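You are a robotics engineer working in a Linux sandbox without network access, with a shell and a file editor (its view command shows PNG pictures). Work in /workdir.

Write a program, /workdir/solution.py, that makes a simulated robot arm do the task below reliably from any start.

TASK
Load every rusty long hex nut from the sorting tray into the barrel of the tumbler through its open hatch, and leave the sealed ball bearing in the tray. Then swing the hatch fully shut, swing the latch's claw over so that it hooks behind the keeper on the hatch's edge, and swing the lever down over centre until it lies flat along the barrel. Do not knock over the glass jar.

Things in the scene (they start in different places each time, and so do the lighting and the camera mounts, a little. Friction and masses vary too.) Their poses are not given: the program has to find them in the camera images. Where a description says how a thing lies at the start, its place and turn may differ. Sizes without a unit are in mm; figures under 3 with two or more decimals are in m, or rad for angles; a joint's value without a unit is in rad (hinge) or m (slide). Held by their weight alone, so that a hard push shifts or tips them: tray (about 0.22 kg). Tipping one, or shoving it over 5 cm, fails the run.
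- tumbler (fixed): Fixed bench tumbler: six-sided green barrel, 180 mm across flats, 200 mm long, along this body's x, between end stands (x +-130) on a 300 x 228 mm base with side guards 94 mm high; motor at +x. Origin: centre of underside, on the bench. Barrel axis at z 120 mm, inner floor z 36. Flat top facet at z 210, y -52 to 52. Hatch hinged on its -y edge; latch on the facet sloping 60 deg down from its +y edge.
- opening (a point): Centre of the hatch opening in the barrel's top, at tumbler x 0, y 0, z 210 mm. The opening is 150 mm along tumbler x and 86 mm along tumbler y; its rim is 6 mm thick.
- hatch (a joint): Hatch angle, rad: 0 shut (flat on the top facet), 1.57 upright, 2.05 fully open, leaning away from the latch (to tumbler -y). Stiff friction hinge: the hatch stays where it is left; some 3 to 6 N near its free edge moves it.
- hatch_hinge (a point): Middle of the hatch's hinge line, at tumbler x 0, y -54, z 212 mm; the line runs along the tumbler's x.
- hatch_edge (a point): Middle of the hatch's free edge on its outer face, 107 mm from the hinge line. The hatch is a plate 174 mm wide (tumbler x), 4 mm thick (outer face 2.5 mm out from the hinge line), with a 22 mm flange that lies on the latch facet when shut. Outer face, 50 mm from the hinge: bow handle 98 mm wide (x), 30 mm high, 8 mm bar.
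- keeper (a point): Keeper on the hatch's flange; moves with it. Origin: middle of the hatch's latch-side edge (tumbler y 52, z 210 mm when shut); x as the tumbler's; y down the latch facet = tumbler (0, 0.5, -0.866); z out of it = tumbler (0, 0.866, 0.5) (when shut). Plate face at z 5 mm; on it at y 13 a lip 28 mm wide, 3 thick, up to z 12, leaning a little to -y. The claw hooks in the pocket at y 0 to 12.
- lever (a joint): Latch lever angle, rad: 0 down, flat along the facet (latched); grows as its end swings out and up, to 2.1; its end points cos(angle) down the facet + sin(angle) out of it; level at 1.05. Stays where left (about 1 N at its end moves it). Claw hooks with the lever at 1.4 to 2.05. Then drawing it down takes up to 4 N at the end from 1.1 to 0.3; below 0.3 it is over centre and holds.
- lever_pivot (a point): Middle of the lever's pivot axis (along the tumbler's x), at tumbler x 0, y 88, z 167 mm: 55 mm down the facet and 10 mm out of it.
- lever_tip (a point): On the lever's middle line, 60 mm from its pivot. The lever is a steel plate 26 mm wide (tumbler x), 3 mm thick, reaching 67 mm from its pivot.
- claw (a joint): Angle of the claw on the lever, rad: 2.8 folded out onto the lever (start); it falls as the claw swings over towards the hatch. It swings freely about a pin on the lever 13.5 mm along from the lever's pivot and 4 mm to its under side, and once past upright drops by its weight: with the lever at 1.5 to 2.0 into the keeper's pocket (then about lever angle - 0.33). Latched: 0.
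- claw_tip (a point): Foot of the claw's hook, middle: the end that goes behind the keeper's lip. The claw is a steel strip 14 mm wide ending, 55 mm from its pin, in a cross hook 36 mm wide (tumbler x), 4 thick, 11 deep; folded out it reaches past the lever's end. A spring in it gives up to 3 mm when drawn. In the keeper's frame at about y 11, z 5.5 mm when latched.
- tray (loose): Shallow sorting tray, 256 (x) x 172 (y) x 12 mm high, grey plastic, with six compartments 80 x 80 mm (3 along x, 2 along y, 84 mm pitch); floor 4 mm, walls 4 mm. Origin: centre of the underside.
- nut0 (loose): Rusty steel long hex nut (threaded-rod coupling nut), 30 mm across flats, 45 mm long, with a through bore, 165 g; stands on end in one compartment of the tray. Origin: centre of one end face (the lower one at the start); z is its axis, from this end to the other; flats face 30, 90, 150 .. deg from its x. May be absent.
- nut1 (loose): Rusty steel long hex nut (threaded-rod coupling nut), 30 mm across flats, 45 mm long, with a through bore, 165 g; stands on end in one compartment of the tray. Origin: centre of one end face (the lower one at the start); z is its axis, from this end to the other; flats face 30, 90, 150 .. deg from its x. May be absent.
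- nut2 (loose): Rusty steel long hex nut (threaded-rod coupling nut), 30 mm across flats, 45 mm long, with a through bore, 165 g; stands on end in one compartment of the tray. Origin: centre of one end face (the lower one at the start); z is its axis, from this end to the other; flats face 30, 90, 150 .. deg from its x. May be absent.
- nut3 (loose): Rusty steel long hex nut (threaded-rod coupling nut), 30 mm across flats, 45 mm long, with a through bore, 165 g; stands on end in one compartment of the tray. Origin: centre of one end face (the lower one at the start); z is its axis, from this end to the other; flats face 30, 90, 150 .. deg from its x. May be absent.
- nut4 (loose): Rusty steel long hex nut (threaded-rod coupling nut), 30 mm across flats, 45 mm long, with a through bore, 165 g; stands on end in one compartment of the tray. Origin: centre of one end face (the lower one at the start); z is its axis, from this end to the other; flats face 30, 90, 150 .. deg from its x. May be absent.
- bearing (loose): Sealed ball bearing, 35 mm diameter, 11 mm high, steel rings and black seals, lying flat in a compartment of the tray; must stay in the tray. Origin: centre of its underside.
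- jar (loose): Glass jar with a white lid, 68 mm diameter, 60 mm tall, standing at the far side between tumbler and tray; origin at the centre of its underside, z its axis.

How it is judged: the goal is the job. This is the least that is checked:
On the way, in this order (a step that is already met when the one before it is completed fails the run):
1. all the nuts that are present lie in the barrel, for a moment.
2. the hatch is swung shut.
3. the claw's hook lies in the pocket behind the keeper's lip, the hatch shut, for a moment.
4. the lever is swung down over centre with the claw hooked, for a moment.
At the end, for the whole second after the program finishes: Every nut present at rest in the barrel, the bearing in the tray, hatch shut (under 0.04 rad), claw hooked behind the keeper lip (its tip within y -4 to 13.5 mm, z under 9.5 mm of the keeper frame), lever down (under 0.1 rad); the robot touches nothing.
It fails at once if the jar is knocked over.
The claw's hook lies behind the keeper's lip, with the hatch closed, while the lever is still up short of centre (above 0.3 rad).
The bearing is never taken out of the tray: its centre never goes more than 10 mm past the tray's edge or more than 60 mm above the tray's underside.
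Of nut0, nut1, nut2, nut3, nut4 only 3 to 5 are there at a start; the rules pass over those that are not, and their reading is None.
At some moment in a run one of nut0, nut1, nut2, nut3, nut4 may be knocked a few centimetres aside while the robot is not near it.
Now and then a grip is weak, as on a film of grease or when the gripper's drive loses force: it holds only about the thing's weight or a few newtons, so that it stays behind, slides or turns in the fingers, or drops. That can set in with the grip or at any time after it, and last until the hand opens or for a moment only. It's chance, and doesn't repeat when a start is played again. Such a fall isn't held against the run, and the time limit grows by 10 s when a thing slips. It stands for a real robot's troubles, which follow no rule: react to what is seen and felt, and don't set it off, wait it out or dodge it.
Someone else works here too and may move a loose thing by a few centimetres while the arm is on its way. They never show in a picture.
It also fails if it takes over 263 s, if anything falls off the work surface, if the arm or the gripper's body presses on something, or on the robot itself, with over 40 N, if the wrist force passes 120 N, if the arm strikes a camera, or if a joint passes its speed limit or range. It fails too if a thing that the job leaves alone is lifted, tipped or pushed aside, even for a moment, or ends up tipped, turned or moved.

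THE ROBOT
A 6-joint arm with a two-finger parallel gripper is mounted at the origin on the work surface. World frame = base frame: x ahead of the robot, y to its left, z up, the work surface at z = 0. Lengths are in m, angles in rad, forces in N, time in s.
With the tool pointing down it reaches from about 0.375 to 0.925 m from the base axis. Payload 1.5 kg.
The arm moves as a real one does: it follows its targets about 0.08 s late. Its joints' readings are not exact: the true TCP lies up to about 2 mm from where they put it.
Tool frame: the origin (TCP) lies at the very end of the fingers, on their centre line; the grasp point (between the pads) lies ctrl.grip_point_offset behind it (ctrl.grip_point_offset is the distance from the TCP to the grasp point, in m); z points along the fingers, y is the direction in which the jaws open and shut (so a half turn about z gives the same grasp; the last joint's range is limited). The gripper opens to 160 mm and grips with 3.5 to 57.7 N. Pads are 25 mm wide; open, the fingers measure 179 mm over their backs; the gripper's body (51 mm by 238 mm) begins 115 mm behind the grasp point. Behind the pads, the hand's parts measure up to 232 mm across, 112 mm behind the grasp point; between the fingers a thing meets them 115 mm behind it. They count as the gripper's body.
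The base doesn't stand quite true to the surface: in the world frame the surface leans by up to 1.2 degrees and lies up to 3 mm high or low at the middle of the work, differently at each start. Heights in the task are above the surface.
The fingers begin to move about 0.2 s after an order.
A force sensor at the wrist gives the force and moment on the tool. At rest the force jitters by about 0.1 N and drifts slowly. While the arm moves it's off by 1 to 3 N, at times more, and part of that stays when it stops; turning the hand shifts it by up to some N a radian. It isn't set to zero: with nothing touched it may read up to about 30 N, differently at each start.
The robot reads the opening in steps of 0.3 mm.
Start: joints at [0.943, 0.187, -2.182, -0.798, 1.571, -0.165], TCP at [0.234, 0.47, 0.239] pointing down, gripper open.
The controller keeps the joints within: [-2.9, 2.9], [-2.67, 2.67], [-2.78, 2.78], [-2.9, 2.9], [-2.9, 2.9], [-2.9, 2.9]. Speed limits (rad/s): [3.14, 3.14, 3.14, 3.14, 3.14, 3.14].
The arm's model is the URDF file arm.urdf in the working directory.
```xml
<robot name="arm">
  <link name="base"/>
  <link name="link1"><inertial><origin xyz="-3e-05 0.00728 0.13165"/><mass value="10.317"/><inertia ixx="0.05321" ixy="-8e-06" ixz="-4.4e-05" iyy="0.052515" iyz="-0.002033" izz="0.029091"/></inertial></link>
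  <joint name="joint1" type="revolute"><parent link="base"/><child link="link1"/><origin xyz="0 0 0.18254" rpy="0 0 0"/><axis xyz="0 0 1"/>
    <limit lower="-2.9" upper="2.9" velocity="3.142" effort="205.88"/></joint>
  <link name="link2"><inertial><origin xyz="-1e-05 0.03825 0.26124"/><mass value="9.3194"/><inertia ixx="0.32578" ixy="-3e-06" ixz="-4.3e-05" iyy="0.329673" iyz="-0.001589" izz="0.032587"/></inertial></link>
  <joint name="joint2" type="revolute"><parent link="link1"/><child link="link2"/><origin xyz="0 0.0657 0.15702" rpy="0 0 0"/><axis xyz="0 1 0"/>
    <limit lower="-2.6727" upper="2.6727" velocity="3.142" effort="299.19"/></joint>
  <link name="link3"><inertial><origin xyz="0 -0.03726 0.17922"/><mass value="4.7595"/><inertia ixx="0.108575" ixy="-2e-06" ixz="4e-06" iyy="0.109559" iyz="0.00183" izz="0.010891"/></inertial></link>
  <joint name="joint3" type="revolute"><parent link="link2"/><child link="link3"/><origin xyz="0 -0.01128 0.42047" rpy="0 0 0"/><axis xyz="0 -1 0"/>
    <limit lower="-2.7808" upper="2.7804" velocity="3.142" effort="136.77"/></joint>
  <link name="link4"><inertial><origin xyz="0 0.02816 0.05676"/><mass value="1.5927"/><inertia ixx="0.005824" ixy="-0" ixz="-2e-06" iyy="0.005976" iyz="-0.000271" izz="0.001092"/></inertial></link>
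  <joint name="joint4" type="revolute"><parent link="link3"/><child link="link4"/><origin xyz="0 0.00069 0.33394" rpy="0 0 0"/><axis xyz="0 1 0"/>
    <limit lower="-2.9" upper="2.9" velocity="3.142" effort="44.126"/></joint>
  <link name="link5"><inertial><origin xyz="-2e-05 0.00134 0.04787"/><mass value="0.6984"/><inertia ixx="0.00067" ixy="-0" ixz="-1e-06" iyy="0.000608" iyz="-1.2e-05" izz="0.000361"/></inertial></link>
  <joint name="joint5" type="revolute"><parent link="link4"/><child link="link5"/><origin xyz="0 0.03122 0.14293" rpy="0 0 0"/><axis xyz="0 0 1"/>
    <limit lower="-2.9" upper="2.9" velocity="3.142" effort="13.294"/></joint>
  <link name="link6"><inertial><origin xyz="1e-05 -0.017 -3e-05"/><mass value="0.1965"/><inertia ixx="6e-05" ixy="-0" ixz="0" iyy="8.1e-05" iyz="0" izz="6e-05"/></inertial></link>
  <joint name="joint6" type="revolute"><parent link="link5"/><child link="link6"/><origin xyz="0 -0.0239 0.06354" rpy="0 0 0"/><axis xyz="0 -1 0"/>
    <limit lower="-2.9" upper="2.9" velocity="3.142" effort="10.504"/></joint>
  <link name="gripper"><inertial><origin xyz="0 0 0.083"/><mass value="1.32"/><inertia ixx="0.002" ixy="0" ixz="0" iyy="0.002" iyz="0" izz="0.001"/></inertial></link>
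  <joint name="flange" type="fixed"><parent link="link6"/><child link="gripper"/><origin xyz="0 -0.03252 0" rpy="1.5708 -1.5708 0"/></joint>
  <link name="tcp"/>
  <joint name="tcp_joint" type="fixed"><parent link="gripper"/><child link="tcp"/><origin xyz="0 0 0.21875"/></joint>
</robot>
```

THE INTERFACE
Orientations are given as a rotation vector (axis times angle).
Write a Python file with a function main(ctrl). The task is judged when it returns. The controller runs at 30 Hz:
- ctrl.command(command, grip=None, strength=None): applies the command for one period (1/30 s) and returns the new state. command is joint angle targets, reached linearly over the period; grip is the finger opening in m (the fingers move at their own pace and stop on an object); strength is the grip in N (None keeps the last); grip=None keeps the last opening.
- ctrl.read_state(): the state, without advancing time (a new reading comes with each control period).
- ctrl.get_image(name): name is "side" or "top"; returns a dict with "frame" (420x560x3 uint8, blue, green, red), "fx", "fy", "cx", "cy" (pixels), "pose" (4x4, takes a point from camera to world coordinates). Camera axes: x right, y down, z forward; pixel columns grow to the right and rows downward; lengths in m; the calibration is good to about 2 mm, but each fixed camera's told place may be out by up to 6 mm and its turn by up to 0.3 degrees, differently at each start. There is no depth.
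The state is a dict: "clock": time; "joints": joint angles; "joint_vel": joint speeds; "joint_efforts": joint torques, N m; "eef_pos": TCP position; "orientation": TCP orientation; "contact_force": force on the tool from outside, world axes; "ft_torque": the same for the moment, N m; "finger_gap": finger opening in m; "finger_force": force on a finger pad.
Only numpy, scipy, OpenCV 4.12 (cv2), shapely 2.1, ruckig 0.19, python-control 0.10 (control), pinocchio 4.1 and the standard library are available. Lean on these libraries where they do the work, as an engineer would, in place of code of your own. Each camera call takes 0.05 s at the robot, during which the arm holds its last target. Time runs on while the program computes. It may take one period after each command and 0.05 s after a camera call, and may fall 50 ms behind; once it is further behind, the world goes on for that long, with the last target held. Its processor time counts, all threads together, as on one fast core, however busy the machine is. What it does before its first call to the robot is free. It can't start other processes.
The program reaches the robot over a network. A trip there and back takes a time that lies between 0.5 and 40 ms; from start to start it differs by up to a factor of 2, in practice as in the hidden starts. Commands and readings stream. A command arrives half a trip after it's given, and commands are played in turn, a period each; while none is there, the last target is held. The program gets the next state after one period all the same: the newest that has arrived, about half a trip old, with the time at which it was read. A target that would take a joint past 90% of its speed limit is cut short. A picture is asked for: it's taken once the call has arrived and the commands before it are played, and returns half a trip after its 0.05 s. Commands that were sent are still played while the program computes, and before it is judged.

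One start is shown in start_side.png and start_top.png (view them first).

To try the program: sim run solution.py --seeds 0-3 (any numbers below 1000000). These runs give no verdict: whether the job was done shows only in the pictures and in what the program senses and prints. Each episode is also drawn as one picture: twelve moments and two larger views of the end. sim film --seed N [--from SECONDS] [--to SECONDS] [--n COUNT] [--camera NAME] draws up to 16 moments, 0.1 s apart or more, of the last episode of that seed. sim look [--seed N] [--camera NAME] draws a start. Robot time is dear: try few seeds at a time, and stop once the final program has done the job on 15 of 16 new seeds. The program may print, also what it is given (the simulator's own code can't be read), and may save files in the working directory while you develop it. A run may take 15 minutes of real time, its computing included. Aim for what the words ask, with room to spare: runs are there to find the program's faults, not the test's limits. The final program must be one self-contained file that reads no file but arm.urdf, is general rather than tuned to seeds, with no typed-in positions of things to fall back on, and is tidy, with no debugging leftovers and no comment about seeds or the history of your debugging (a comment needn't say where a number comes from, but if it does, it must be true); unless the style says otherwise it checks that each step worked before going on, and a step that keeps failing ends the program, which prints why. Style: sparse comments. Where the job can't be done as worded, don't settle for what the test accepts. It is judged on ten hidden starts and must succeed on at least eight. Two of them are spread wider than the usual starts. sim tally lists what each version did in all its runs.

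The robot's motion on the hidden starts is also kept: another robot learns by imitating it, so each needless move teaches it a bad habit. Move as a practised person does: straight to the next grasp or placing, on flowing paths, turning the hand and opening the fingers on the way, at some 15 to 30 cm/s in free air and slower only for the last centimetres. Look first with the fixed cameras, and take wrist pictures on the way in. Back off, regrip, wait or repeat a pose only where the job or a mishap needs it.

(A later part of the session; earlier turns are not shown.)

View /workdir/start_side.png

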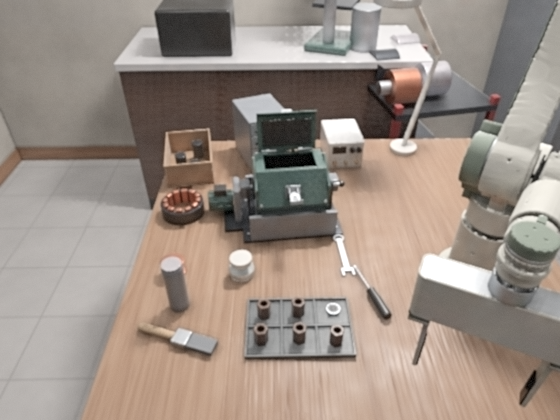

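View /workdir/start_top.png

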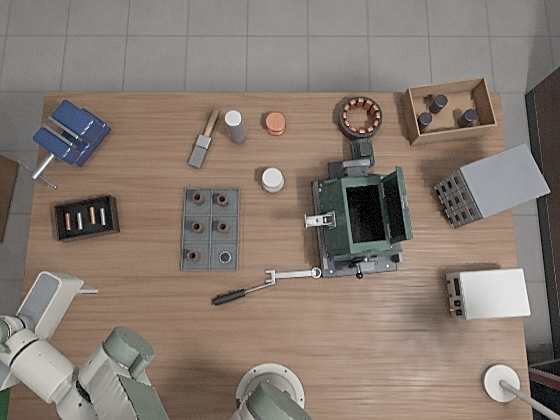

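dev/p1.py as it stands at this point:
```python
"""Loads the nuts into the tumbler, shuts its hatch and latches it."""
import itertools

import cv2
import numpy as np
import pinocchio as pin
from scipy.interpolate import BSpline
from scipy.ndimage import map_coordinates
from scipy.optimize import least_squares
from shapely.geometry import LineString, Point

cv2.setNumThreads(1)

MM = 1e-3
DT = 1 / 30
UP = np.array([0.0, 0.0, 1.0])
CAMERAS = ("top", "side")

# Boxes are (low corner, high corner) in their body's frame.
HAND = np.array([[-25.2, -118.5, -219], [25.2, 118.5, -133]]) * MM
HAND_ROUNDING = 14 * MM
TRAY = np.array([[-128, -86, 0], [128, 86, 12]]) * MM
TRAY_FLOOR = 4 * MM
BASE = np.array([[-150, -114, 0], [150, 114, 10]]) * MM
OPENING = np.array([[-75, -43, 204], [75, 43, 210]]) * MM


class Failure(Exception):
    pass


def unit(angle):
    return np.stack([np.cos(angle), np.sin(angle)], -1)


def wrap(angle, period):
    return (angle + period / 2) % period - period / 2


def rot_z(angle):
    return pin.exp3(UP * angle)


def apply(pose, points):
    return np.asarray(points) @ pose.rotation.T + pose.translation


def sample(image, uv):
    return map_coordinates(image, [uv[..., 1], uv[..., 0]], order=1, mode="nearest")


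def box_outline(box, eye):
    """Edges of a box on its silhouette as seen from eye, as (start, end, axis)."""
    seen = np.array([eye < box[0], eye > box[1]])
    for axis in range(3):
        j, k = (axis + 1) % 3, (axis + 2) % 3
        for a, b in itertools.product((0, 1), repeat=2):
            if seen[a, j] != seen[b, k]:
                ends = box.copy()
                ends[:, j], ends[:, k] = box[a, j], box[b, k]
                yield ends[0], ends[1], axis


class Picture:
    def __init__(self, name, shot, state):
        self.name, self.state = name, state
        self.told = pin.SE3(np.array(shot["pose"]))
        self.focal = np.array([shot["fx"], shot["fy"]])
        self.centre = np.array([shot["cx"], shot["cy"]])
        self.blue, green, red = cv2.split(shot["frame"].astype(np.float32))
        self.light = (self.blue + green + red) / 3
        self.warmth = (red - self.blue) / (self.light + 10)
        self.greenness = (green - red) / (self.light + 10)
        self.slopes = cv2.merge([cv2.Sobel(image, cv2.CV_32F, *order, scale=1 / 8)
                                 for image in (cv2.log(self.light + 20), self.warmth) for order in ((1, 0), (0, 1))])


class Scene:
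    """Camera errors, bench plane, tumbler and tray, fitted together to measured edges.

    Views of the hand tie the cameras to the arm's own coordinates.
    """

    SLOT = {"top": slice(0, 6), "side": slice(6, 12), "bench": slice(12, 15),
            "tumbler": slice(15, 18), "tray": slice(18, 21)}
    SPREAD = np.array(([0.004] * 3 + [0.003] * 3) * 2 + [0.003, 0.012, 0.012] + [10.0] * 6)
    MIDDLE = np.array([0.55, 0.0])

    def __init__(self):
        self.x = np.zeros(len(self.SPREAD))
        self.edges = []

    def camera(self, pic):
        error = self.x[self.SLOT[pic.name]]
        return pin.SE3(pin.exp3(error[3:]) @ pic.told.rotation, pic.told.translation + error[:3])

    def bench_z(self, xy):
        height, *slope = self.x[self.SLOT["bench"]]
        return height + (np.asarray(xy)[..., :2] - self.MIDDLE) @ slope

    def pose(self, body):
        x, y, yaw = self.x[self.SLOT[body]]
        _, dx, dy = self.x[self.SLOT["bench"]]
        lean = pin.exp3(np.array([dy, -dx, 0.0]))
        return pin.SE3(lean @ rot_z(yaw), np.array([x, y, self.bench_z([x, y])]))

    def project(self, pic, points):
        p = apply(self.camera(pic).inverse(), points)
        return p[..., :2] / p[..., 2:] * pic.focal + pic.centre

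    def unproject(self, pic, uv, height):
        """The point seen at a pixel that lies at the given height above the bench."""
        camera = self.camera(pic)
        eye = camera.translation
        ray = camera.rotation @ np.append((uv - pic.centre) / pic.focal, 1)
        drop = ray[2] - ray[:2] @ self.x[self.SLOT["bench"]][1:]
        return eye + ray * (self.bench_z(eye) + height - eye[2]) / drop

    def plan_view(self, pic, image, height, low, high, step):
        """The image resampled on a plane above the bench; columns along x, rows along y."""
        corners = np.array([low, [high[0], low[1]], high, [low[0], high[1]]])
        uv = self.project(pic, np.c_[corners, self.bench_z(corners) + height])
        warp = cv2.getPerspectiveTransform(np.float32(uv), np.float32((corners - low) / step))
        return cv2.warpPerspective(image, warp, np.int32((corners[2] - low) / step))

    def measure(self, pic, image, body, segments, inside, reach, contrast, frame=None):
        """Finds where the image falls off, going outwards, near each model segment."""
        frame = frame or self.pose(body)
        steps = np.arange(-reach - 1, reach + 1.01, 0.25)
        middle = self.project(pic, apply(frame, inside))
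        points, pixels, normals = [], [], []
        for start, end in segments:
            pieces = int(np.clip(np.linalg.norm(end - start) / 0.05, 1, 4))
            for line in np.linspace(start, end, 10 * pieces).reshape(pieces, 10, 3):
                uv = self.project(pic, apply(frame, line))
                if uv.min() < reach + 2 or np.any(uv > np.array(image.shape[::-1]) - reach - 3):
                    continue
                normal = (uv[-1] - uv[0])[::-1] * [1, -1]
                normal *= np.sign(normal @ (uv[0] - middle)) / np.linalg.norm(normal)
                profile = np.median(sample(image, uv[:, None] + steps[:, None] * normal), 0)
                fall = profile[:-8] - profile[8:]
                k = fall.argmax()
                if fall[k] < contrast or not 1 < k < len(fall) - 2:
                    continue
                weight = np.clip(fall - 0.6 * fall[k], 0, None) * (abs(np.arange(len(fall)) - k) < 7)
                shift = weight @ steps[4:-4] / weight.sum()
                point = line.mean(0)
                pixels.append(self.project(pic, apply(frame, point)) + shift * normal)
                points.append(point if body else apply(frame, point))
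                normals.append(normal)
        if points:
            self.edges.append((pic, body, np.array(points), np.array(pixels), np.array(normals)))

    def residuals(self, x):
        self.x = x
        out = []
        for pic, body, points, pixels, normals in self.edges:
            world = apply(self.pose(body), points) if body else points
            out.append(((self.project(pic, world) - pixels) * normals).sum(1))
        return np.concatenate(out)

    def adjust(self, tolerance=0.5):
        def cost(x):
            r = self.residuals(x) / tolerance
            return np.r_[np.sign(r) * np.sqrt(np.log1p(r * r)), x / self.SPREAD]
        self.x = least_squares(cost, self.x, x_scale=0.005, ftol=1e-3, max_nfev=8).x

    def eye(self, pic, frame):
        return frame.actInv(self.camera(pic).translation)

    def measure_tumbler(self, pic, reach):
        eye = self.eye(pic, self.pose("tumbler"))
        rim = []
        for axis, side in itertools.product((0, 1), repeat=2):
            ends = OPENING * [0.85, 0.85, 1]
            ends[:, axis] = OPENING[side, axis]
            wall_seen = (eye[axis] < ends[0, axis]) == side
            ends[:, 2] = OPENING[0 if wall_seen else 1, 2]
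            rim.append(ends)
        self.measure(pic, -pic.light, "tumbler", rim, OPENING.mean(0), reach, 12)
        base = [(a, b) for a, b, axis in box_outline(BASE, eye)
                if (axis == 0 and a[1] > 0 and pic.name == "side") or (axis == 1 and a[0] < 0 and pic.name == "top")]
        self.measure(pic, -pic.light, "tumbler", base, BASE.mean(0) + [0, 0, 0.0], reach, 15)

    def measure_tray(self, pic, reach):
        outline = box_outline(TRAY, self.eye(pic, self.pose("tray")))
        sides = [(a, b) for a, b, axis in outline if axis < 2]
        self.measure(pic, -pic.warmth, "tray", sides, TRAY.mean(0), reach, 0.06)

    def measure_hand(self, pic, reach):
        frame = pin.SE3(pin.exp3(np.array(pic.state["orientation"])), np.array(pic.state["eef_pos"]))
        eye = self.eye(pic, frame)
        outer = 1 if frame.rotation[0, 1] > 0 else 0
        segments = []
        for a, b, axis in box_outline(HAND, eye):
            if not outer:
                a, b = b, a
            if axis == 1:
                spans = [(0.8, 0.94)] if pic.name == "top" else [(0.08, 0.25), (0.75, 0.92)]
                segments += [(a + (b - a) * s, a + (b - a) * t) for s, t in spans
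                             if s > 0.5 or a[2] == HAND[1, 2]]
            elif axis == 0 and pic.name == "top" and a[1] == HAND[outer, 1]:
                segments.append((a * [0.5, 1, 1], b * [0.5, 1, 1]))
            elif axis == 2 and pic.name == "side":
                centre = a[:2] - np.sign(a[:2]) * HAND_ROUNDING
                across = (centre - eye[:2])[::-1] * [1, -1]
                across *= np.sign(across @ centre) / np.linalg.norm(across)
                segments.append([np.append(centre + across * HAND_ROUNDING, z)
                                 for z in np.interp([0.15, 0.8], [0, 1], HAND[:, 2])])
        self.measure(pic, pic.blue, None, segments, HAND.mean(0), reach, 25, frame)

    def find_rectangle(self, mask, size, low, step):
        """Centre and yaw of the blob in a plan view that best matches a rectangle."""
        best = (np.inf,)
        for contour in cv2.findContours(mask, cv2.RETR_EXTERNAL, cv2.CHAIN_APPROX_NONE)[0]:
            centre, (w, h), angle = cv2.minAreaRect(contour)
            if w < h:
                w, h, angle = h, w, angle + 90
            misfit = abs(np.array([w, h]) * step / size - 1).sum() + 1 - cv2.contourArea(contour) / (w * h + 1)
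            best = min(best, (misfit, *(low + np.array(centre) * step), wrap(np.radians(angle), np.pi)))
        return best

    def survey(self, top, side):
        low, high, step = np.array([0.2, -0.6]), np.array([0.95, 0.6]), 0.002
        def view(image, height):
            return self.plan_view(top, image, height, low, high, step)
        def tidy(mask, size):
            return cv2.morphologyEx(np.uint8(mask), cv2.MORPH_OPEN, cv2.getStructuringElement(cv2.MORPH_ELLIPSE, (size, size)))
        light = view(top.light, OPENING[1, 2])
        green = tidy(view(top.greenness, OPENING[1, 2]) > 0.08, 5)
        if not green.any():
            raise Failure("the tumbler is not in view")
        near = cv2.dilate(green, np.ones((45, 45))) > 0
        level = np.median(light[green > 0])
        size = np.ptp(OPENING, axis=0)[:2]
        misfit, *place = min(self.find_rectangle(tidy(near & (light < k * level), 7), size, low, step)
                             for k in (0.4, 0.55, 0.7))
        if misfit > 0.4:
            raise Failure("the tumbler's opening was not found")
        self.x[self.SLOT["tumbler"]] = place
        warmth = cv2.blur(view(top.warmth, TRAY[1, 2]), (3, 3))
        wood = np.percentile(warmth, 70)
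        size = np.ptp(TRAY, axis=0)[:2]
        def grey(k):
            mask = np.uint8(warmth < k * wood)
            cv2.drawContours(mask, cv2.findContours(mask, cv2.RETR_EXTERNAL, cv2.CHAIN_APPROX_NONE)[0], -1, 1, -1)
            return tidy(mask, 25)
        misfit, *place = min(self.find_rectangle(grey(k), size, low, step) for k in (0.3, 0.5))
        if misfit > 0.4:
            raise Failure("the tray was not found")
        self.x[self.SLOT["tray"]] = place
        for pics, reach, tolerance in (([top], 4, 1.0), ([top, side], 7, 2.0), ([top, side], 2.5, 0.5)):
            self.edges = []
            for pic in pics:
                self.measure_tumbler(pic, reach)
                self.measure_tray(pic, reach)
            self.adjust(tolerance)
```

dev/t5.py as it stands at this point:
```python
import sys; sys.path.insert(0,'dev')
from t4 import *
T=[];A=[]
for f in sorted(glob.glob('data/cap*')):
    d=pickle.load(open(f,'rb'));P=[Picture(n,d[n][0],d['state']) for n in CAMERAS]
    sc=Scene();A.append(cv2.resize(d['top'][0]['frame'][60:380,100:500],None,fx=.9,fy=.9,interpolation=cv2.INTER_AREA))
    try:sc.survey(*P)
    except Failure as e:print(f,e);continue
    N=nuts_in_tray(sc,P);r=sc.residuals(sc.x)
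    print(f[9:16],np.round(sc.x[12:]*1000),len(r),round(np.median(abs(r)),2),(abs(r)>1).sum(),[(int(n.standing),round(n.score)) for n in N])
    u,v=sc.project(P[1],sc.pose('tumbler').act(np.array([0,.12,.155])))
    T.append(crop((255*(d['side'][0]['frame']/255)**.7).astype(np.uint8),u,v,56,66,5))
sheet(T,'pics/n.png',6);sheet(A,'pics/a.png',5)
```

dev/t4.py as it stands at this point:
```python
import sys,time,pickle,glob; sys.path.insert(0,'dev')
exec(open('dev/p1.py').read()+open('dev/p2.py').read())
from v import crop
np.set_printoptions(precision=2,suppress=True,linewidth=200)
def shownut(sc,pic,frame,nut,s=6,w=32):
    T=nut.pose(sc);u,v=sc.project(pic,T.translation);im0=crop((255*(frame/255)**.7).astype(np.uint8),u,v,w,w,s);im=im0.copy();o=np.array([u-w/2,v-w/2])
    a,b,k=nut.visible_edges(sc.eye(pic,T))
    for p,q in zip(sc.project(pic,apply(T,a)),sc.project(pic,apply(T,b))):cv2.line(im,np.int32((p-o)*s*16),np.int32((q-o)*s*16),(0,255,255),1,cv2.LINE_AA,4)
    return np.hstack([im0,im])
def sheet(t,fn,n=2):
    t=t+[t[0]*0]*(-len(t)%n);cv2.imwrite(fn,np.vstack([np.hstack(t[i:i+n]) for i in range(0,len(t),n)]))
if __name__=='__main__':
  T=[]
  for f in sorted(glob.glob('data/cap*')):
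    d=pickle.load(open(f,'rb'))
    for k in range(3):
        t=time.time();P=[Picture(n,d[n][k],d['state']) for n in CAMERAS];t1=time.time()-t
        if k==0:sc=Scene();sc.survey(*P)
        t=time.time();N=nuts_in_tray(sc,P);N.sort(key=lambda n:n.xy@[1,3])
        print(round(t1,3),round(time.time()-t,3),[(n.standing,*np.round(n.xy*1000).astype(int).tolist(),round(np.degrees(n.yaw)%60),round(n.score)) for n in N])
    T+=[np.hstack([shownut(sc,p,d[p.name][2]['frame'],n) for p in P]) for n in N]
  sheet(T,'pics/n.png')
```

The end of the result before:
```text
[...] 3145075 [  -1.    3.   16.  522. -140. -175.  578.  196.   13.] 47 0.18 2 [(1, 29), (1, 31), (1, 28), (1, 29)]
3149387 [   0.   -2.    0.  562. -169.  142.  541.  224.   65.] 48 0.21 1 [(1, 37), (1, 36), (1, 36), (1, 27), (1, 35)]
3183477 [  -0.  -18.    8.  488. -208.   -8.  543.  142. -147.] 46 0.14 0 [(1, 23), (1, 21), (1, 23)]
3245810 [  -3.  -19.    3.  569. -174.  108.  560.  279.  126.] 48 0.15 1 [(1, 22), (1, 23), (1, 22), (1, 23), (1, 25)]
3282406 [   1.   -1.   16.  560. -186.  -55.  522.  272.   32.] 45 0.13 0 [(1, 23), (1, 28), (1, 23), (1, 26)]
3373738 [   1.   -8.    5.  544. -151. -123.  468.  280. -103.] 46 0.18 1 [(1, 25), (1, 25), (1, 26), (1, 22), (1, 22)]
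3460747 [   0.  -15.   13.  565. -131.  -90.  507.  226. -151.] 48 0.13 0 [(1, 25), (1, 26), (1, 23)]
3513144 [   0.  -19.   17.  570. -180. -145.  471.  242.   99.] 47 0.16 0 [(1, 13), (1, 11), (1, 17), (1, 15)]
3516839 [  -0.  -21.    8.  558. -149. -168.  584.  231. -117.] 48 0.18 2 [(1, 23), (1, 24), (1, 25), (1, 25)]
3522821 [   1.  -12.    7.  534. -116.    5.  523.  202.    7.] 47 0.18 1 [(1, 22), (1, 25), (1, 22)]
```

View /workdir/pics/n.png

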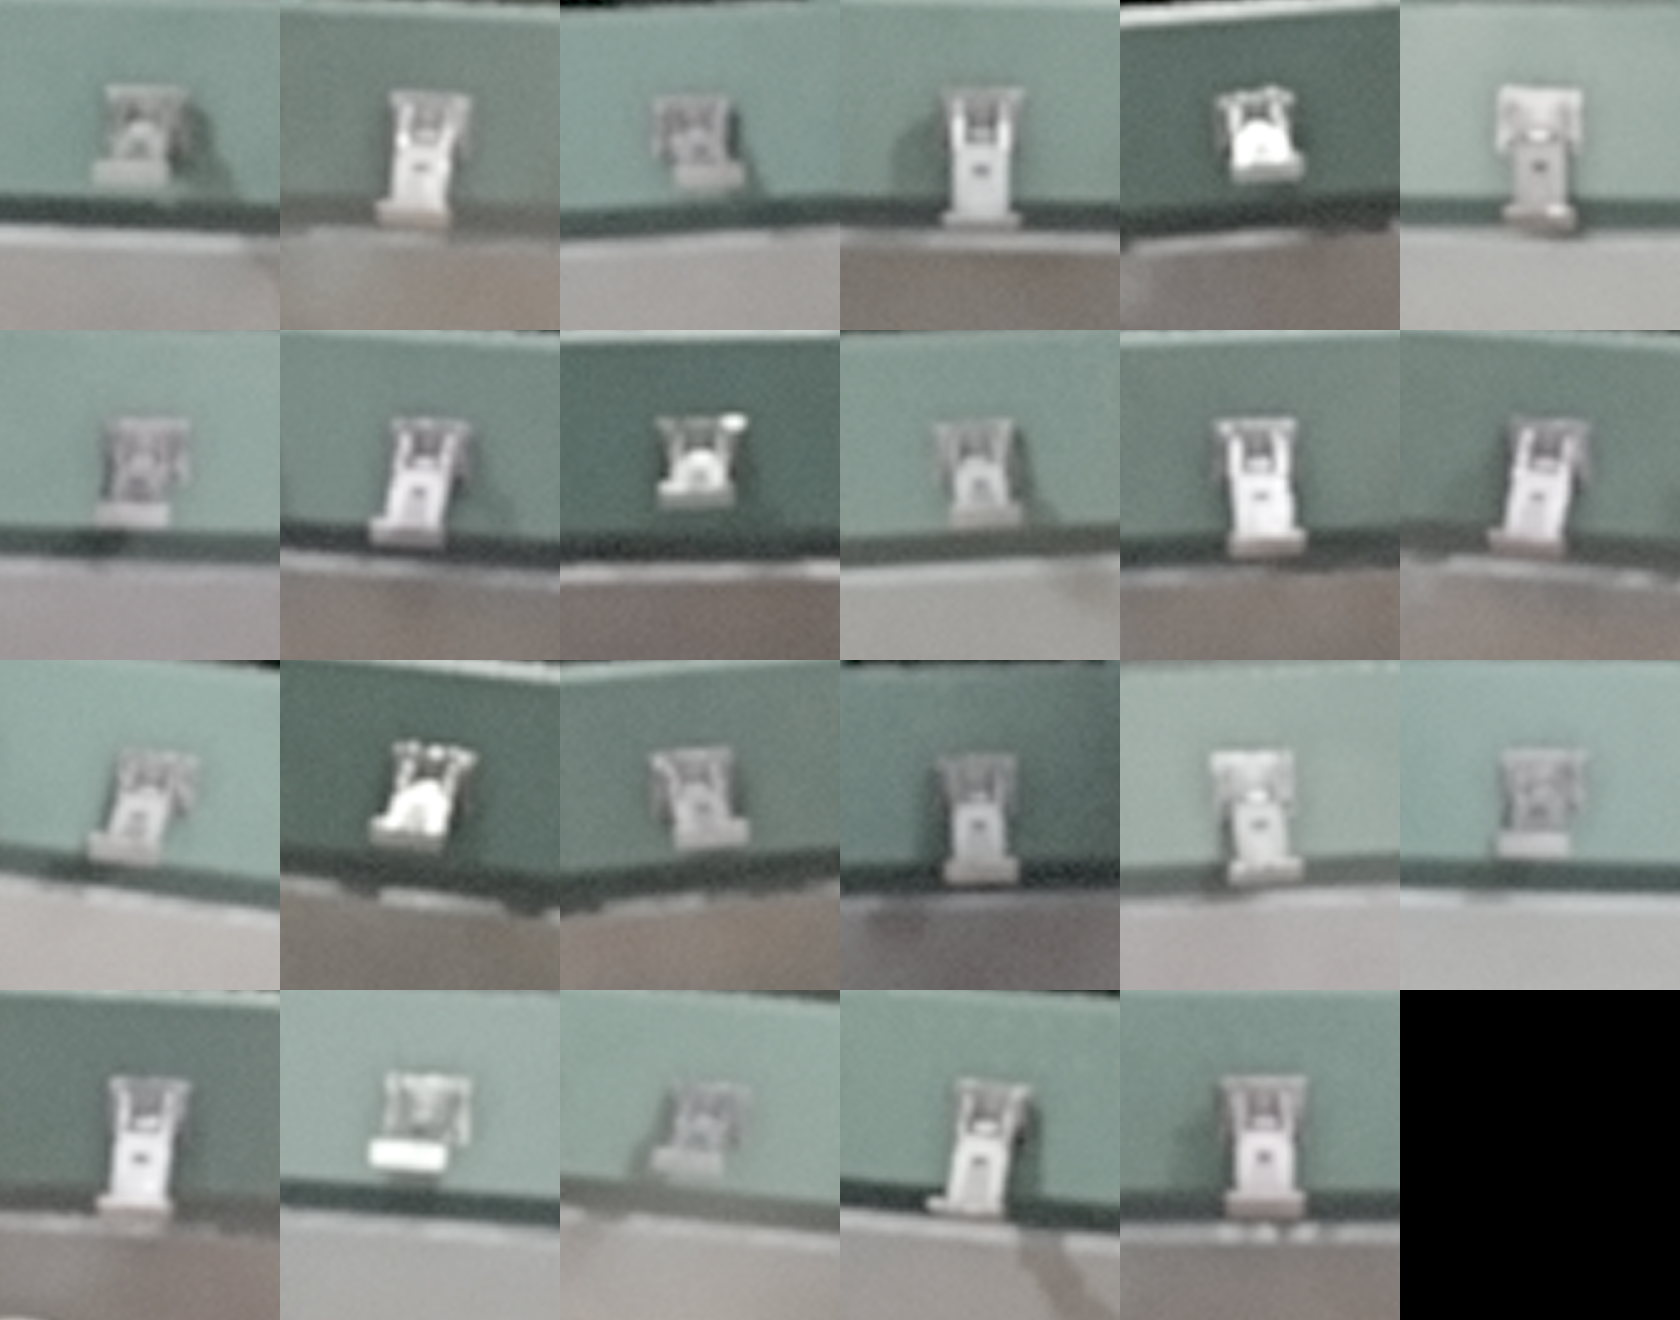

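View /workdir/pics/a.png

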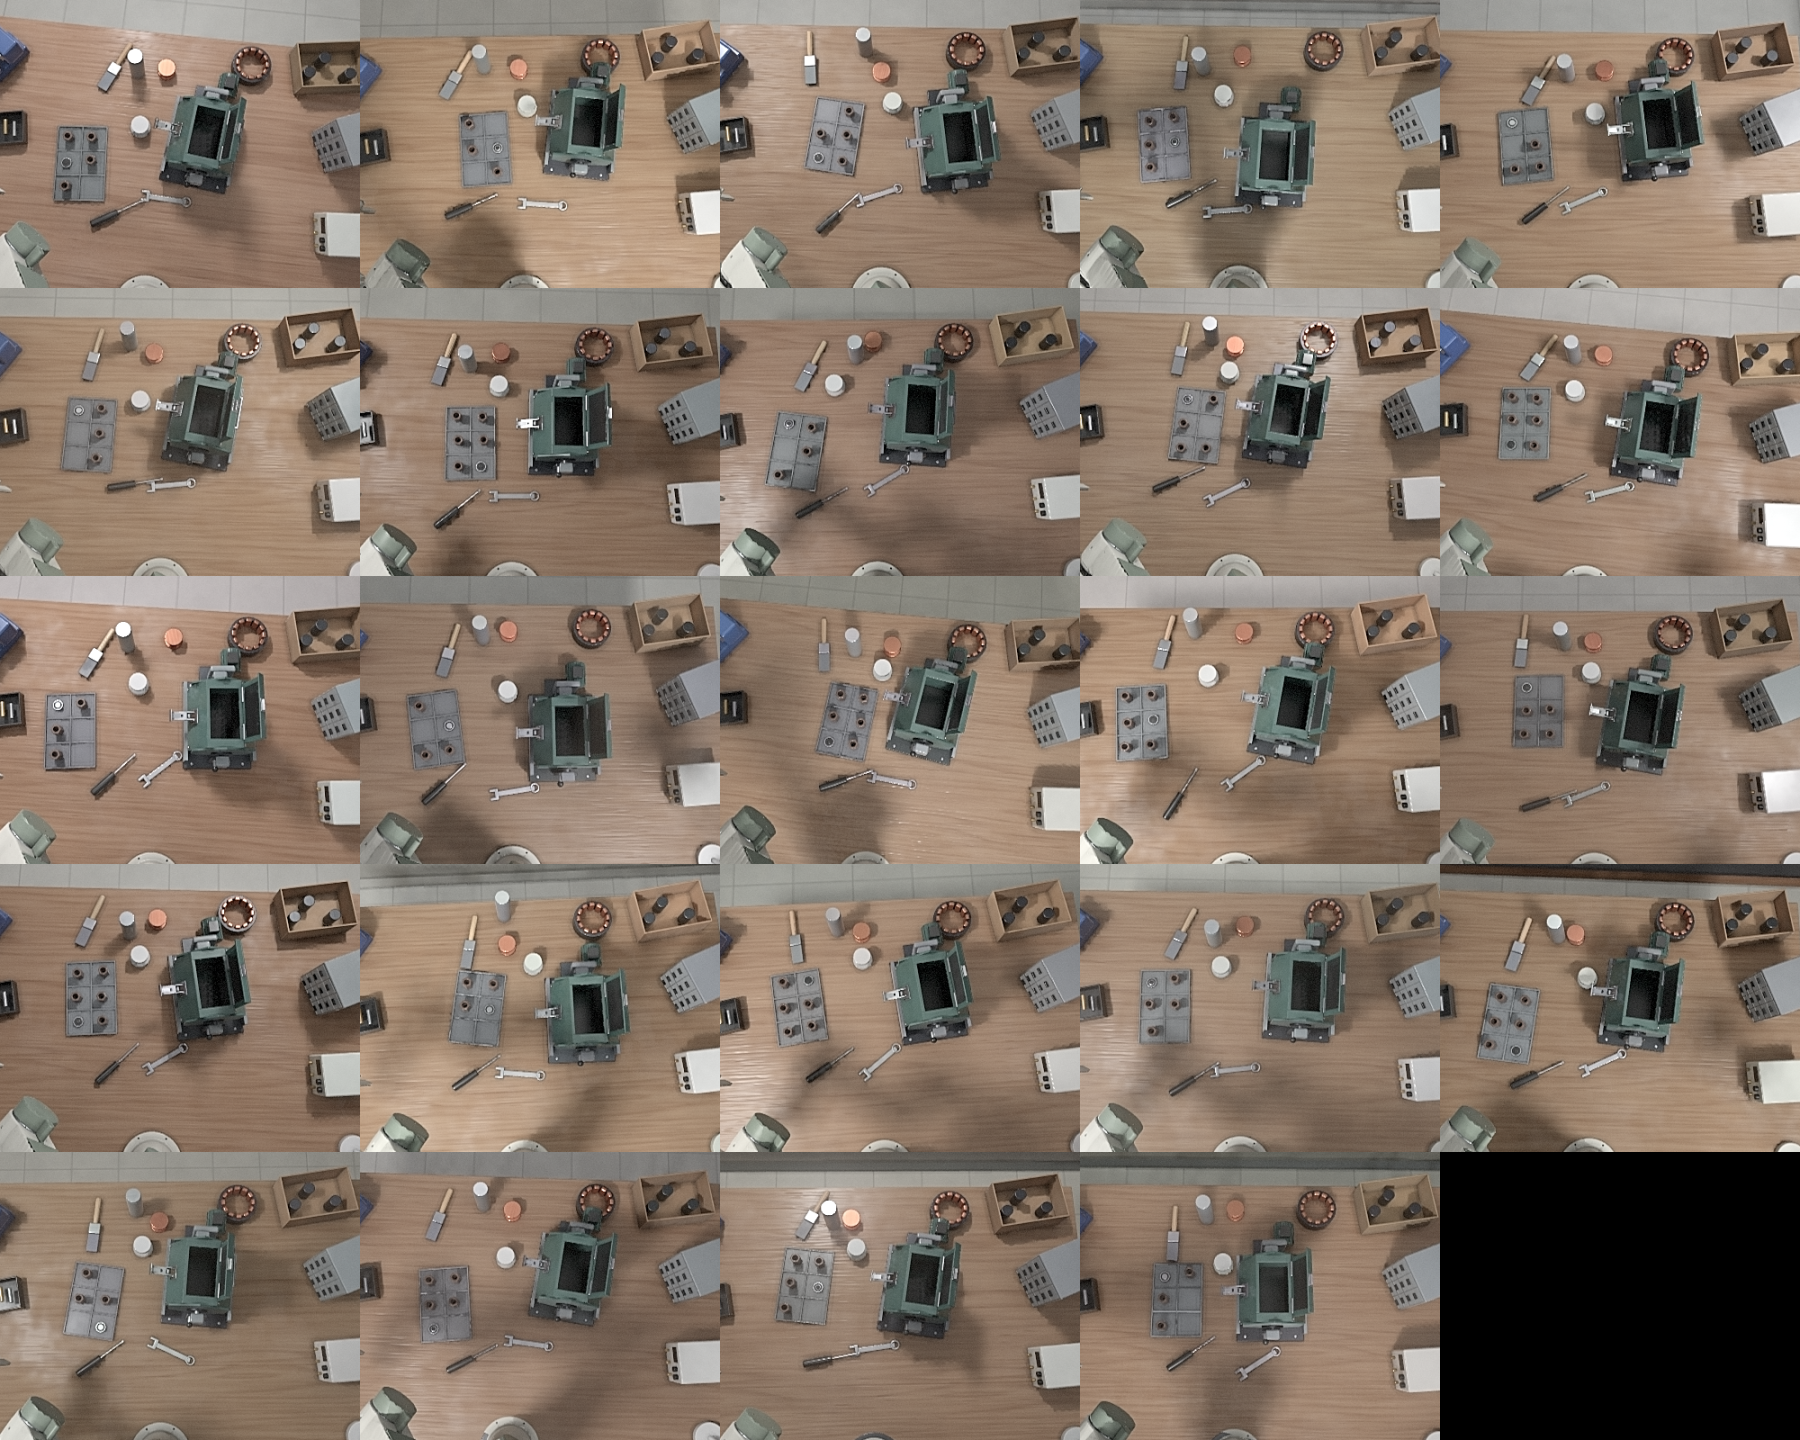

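```bash
cd /workdir; python - <<'E'
s=open('dev/p1.py').read()
a=s.index("    def find_rectangle");b=s.index("        for pics, reach, tolerance")
s=s[:a]+'''    def find_rectangle(self, pic, image, box, centre, reach, yaws):
        """Place (x, y, yaw) and contrast of a box's top, where the image is lower than around it."""
        step, band = 3 * MM, 3
        half = np.int32(np.round(box[1, :2] / step))
        n = int(reach / step)
        size = half + n + band
        best = (-np.inf, None)
        for yaw in yaws:
            axes = rot_z(yaw)[:2, :2] * step
            corners = np.array([[0, 0], [1, 0], [1, 1], [0, 1]]) * 2 * size
            xy = centre + (corners - size) @ axes.T
            uv = self.project(pic, np.c_[xy, self.bench_z(xy) + box[1, 2]])
            plan = cv2.warpPerspective(image, cv2.getPerspectiveTransform(np.float32(uv), np.float32(corners)),
                                       2 * size + 1, borderMode=cv2.BORDER_REPLICATE)
            sides = []
            for axis in (0, 1):
                strips = cv2.blur(plan, np.where(np.arange(2) == axis, band, 2 * half - 3))
                for sign in (-1, 1):
                    at = [size - n + sign * (half[axis] + d) * (np.arange(2) == axis) for d in (2, -2)]
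                    outer, inner = (strips[v:v + 2 * n + 1, u:u + 2 * n + 1] for u, v in at)
                    sides.append(outer - inner)
            _, contrast, _, at = cv2.minMaxLoc((np.min(sides, 0) + np.mean(sides, 0)) / 2)
            if contrast > best[0]:
                best = contrast, np.append(centre + axes @ (np.array(at) - n), yaw)
        return best

    def survey(self, top, side):
        yaws = np.radians(range(-48, 49, 4))
        green = np.clip(top.greenness * (top.light + 10), 0, 20)
        contrast, self.x[self.SLOT["tumbler"]] = self.find_rectangle(top, green, OPENING, self.MIDDLE, 0.36, yaws)
        self.c = [contrast]
        if contrast < 4:
            raise Failure("the tumbler's opening was not found")
        contrast, self.x[self.SLOT["tray"]] = self.find_rectangle(top, top.warmth, TRAY, self.MIDDLE, 0.48, yaws)
        self.c += [contrast]
        if contrast < 0.05:
            raise Failure("the tray was not found")
'''+s[b:]
a=s.index("    def plan_view");b=s.index("    def measure(")
s=s[:a]+s[b:]
open('dev/p1.py','w').write(s)
E
cat > dev/p3.py <<'E'


# The latch, in the tumbler's (y, z). Lever angles are the task's; a claw's
# elevation is that of the line from its pin to its foot, from +y towards +z.
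LEVER_PIVOT = np.array([88.2, 167.4]) * MM
LEVER_LEVEL, LEVER_STOP = np.pi / 3, 2.1
LEVER_LENGTH, LEVER_WIDTH = 67 * MM, 26 * MM
CLAW_LENGTH, HOOK_WIDTH, HOOK_DEPTH = 55 * MM, 36 * MM, 11 * MM
CLAW_FOLDED = 2.8


def offset(angle, along, across):
    return unit(angle) * along + unit(angle + np.pi / 2) * across


def on_lever(lever, along, across=0.0):
    return LEVER_PIVOT + offset(lever - LEVER_LEVEL, along, across)


def on_claw(lever, elevation, along=CLAW_LENGTH, depth=HOOK_DEPTH / 2):
    return on_lever(lever, 13.5 * MM, -4 * MM) + offset(elevation, along, -depth)


def folded(lever):
    return lever - LEVER_LEVEL + np.pi - CLAW_FOLDED


def latch_outline(lever, eye):
    """Edges of the folded claw's hook and of the lever's sides, as (start, end)."""
    corners = np.array([on_claw(lever, folded(lever), CLAW_LENGTH + a, d)
                        for a in (-2 * MM, 2 * MM) for d in (0, HOOK_DEPTH)])
    sight = corners - eye[1:]
    bearing = np.arctan2(sight[:, 0], -sight[:, 1])
    first, last = corners[bearing.argmin()], corners[bearing.argmax()]
    w, v = HOOK_WIDTH / 2, LEVER_WIDTH / 2
    across = [((-w, *p), (w, *p)) for p in (first, last)]
    along = [((x, *first), (x, *last)) for x in (-w, w)]
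    along += [((x, *on_lever(lever, 25 * MM)), (x, *on_lever(lever, 62 * MM))) for x in (-v, v)]
    return np.array(across + along)


def find_lever(scene, pics):
    """The lever's angle, with the claw folded out on it."""
    pose = scene.pose("tumbler")
    angles = np.arange(0, LEVER_STOP + 0.01, 0.025)
    scores = np.zeros(len(angles))
    for pic in pics:
        eye = scene.eye(pic, pose)
        edges = np.array([latch_outline(a, eye) for a in angles])
        points = np.moveaxis(np.linspace(edges[:, :, 0], edges[:, :, 1], 8), 0, 2)
        uv = scene.project(pic, apply(pose, points))
        run = uv[:, :, -1] - uv[:, :, 0]
        length = np.linalg.norm(run, axis=-1) + 1e-9
        normal = (run[..., ::-1] * [1, -1] / length[..., None])[:, :, None]

        def rise(shift):
            at = scene.project(pic, apply(pose, points + [shift, 0, 0]))
            return np.stack([sample(image, at + normal) - sample(image, at - normal)
                             for image in (np.log(pic.light + 20), 3 * pic.greenness)], -1)
        # The barrel looks the same all along x, so what is also seen beside the latch is background.
        here = rise(0)
        flanks = [rise(s) for s in (-0.045, 0.045)]
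        for flank in flanks:
            flank[:, 2:] = 0
        strength = np.min([np.linalg.norm((here - flank).mean(2), axis=-1) for flank in flanks], 0)
        weight = np.where(np.arange(6) < 4, np.maximum(length, 8), length / 2)
        scores += ((np.sqrt(strength) - 0.35) * weight).sum(1) * (1 if pic.name == "side" else 0.5)
    find_lever.s = scores
    return angles[scores.argmax()]
E
sed -i "s#open('dev/p2.py').read())#open('dev/p2.py').read()+open('dev/p3.py').read())#" dev/t4.py
cat > dev/t5.py <<'E'
import sys; sys.path.insert(0,'dev')
from t4 import *
def showlatch(sc,p,frame,a):
    W=sc.pose('tumbler');u,v=sc.project(p,W.act(np.array([0,.125,.16])));w,h=(40,60) if p.name=='side' else(46,60)
    im=crop((255*(frame/255)**.7).astype(np.uint8),u,v,w,h,5);o=np.array([u-w/2,v-h/2])
    for e in sc.project(p,apply(W,latch_outline(a,sc.eye(p,W)))):cv2.line(im,*np.int32((e-o)*80),(0,0,255),1,cv2.LINE_AA,4)
    return im
if __name__=='__main__':
  T=[]
  for f in sorted(glob.glob('data/cap*')):
    d=pickle.load(open(f,'rb'));P=[Picture(n,d[n][0],d['state']) for n in CAMERAS]
    sc=Scene();t=time.time()
    try:sc.survey(*P)
    except Failure as e:print(f,e,sc.c);continue
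    t=time.time()-t;r=sc.residuals(sc.x);t1=time.time();a=find_lever(sc,P);s=find_lever.s;t1=time.time()-t1
    print(f[9:16],np.array([t,t1,*sc.c]),np.round(sc.x[12:]*1000),len(r),(abs(r)>1).sum(),np.array([a,find_lever(sc,P[1:]),s.max(),s[abs(np.arange(len(s))-s.argmax())>5].max()]))
    T.append(np.hstack([showlatch(sc,p,d[p.name][0]['frame'],a) for p in P]))
  sheet(T,'pics/n.png',4)
E
python dev/t5.py
```

View /workdir/pics/n.png

```text
2805160 [ 0.3   0.05 10.33  0.21] [   1.    3.   19.  547. -129. -109.  438.  269.   99.] 48 1 [ 1.1   1.1  10.97  4.85]
2926043 [0.29 0.05 8.74 0.25] [  -0.    0.    4.  567. -197. -127.  520.  132.   71.] 46 0 [ 0.68  0.68 17.37 11.78]
2939220 [ 0.28  0.05 11.25  0.21] [   1.   10.    7.  505. -226.  112.  537.  174. -128.] 47 1 [ 1.    1.   10.85  6.97]
2944429 [ 0.31  0.05 12.01  0.21] [ -1.   9.  15. 448. -96. -54. 502. 280. 111.] 44 1 [ 0.68  0.7  21.04 10.53]
2981986 [0.3  0.05 7.9  0.21] [  -1.   -0.   -3.  562. -192.   93.  525.  241.  118.] 45 1 [ 1.07  1.05 19.74 15.93]
2987304 [0.28 0.05 5.25 0.19] [  -1.   -5.   18.  549. -133. -188.  505.  256.  -49.] 48 0 [ 0.78  0.78 27.29 18.14]
3028171 [ 0.29  0.05 11.42  0.2 ] [  -1.   -1.   20.  541. -159.    4.  500.  153.   36.] 47 0 [ 0.65  0.65 23.98 14.75]
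3065644 [ 0.35  0.05 11.48  0.2 ] [  -2.   -5.   22.  559. -137.  -90.  465.  271. -139.] 48 0 [0.98 0.98 8.55 4.66]
3093724 [0.27 0.05 9.94 0.19] [   2.   -5.    5.  549. -150. -159.  531.  140.  -86.] 46 0 [ 0.78  0.78 15.34  7.28]
3111418 [0.28 0.05 9.18 0.23] [   2.   -8.   -1.  543. -170.  -70.  552.  268.  103.] 47 1 [ 1.18  1.18 19.1  16.9 ]
3113002 [ 0.28  0.05 11.09  0.23] [   0.  -15.   -0.  524. -185.   58.  474.  310.  102.] 45 2 [1.   1.   7.44 6.98]
3125084 [0.3  0.05 7.08 0.21] [   0.   -4.   -5.  457. -171.    4.  489.  262.  144.] 48 1 [ 0.73  0.7  24.84 19.43]
3129989 [0.3  0.05 5.61 0.2 ] [  -1.  -15.    9.  568. -159. -173.  524.  116.  -98.] 46 0 [ 0.75  0.75 14.52 10.68]
3140818 [ 0.3   0.05 10.91  0.23] [   1.   -9.   17.  547. -177. -197.  526.  322.   67.] 42 0 [0.85 0.85 9.22 3.83]
3145075 [0.3  0.05 7.55 0.18] [  -1.    3.   16.  522. -140. -179.  578.  196.   13.] 46 2 [ 1.03  1.03 21.54 20.42]
3149387 [0.29 0.05 7.15 0.25] [   0.   -2.    0.  562. -169.  142.  541.  224.   65.] 48 1 [ 1.07  1.07 16.61 12.43]
3183477 [ 0.33  0.07 10.75  0.23] [  -0.  -18.    8.  488. -208.   -8.  543.  142. -147.] 46 0 [ 0.65  0.65 25.38 13.21]
3245810 [ 0.29  0.05 11.83  0.19] [  -3.  -19.    3.  569. -174.  108.  560.  279.  126.] 48 1 [ 0.7   0.7  17.94  8.24]
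3282406 [ 0.33  0.07 10.83  0.17] [   1.   -1.   17.  560. -186.  -55.  521.  272.   31.] 45 0 [0.98 0.98 7.53 3.2 ]
3373738 [0.3  0.05 8.77 0.26] [   1.   -8.    5.  544. -151. -123.  468.  280. -103.] 46 1 [ 0.73  0.73 23.32 15.45]
3460747 [0.31 0.05 9.8  0.19] [   0.  -15.   13.  565. -131.  -90.  507.  226. -151.] 48 0 [ 1.15  1.15 15.58  5.59]
3513144 [0.3  0.05 9.57 0.19] [   0.  -19.   17.  570. -180. -145.  471.  242.   99.] 47 0 [1.07 1.07 5.99 3.  ]
3516839 [0.33 0.05 9.77 0.13] [  -0.  -21.    8.  558. -149. -168.  584.  231. -117.] 48 2 [ 0.65  0.62 20.64 10.13]
3522821 [0.35 0.05 7.73 0.19] [   1.  -12.    7.  534. -116.    5.  523.  202.    7.] 47 1 [ 0.73  0.73 15.87 10.  ]
```

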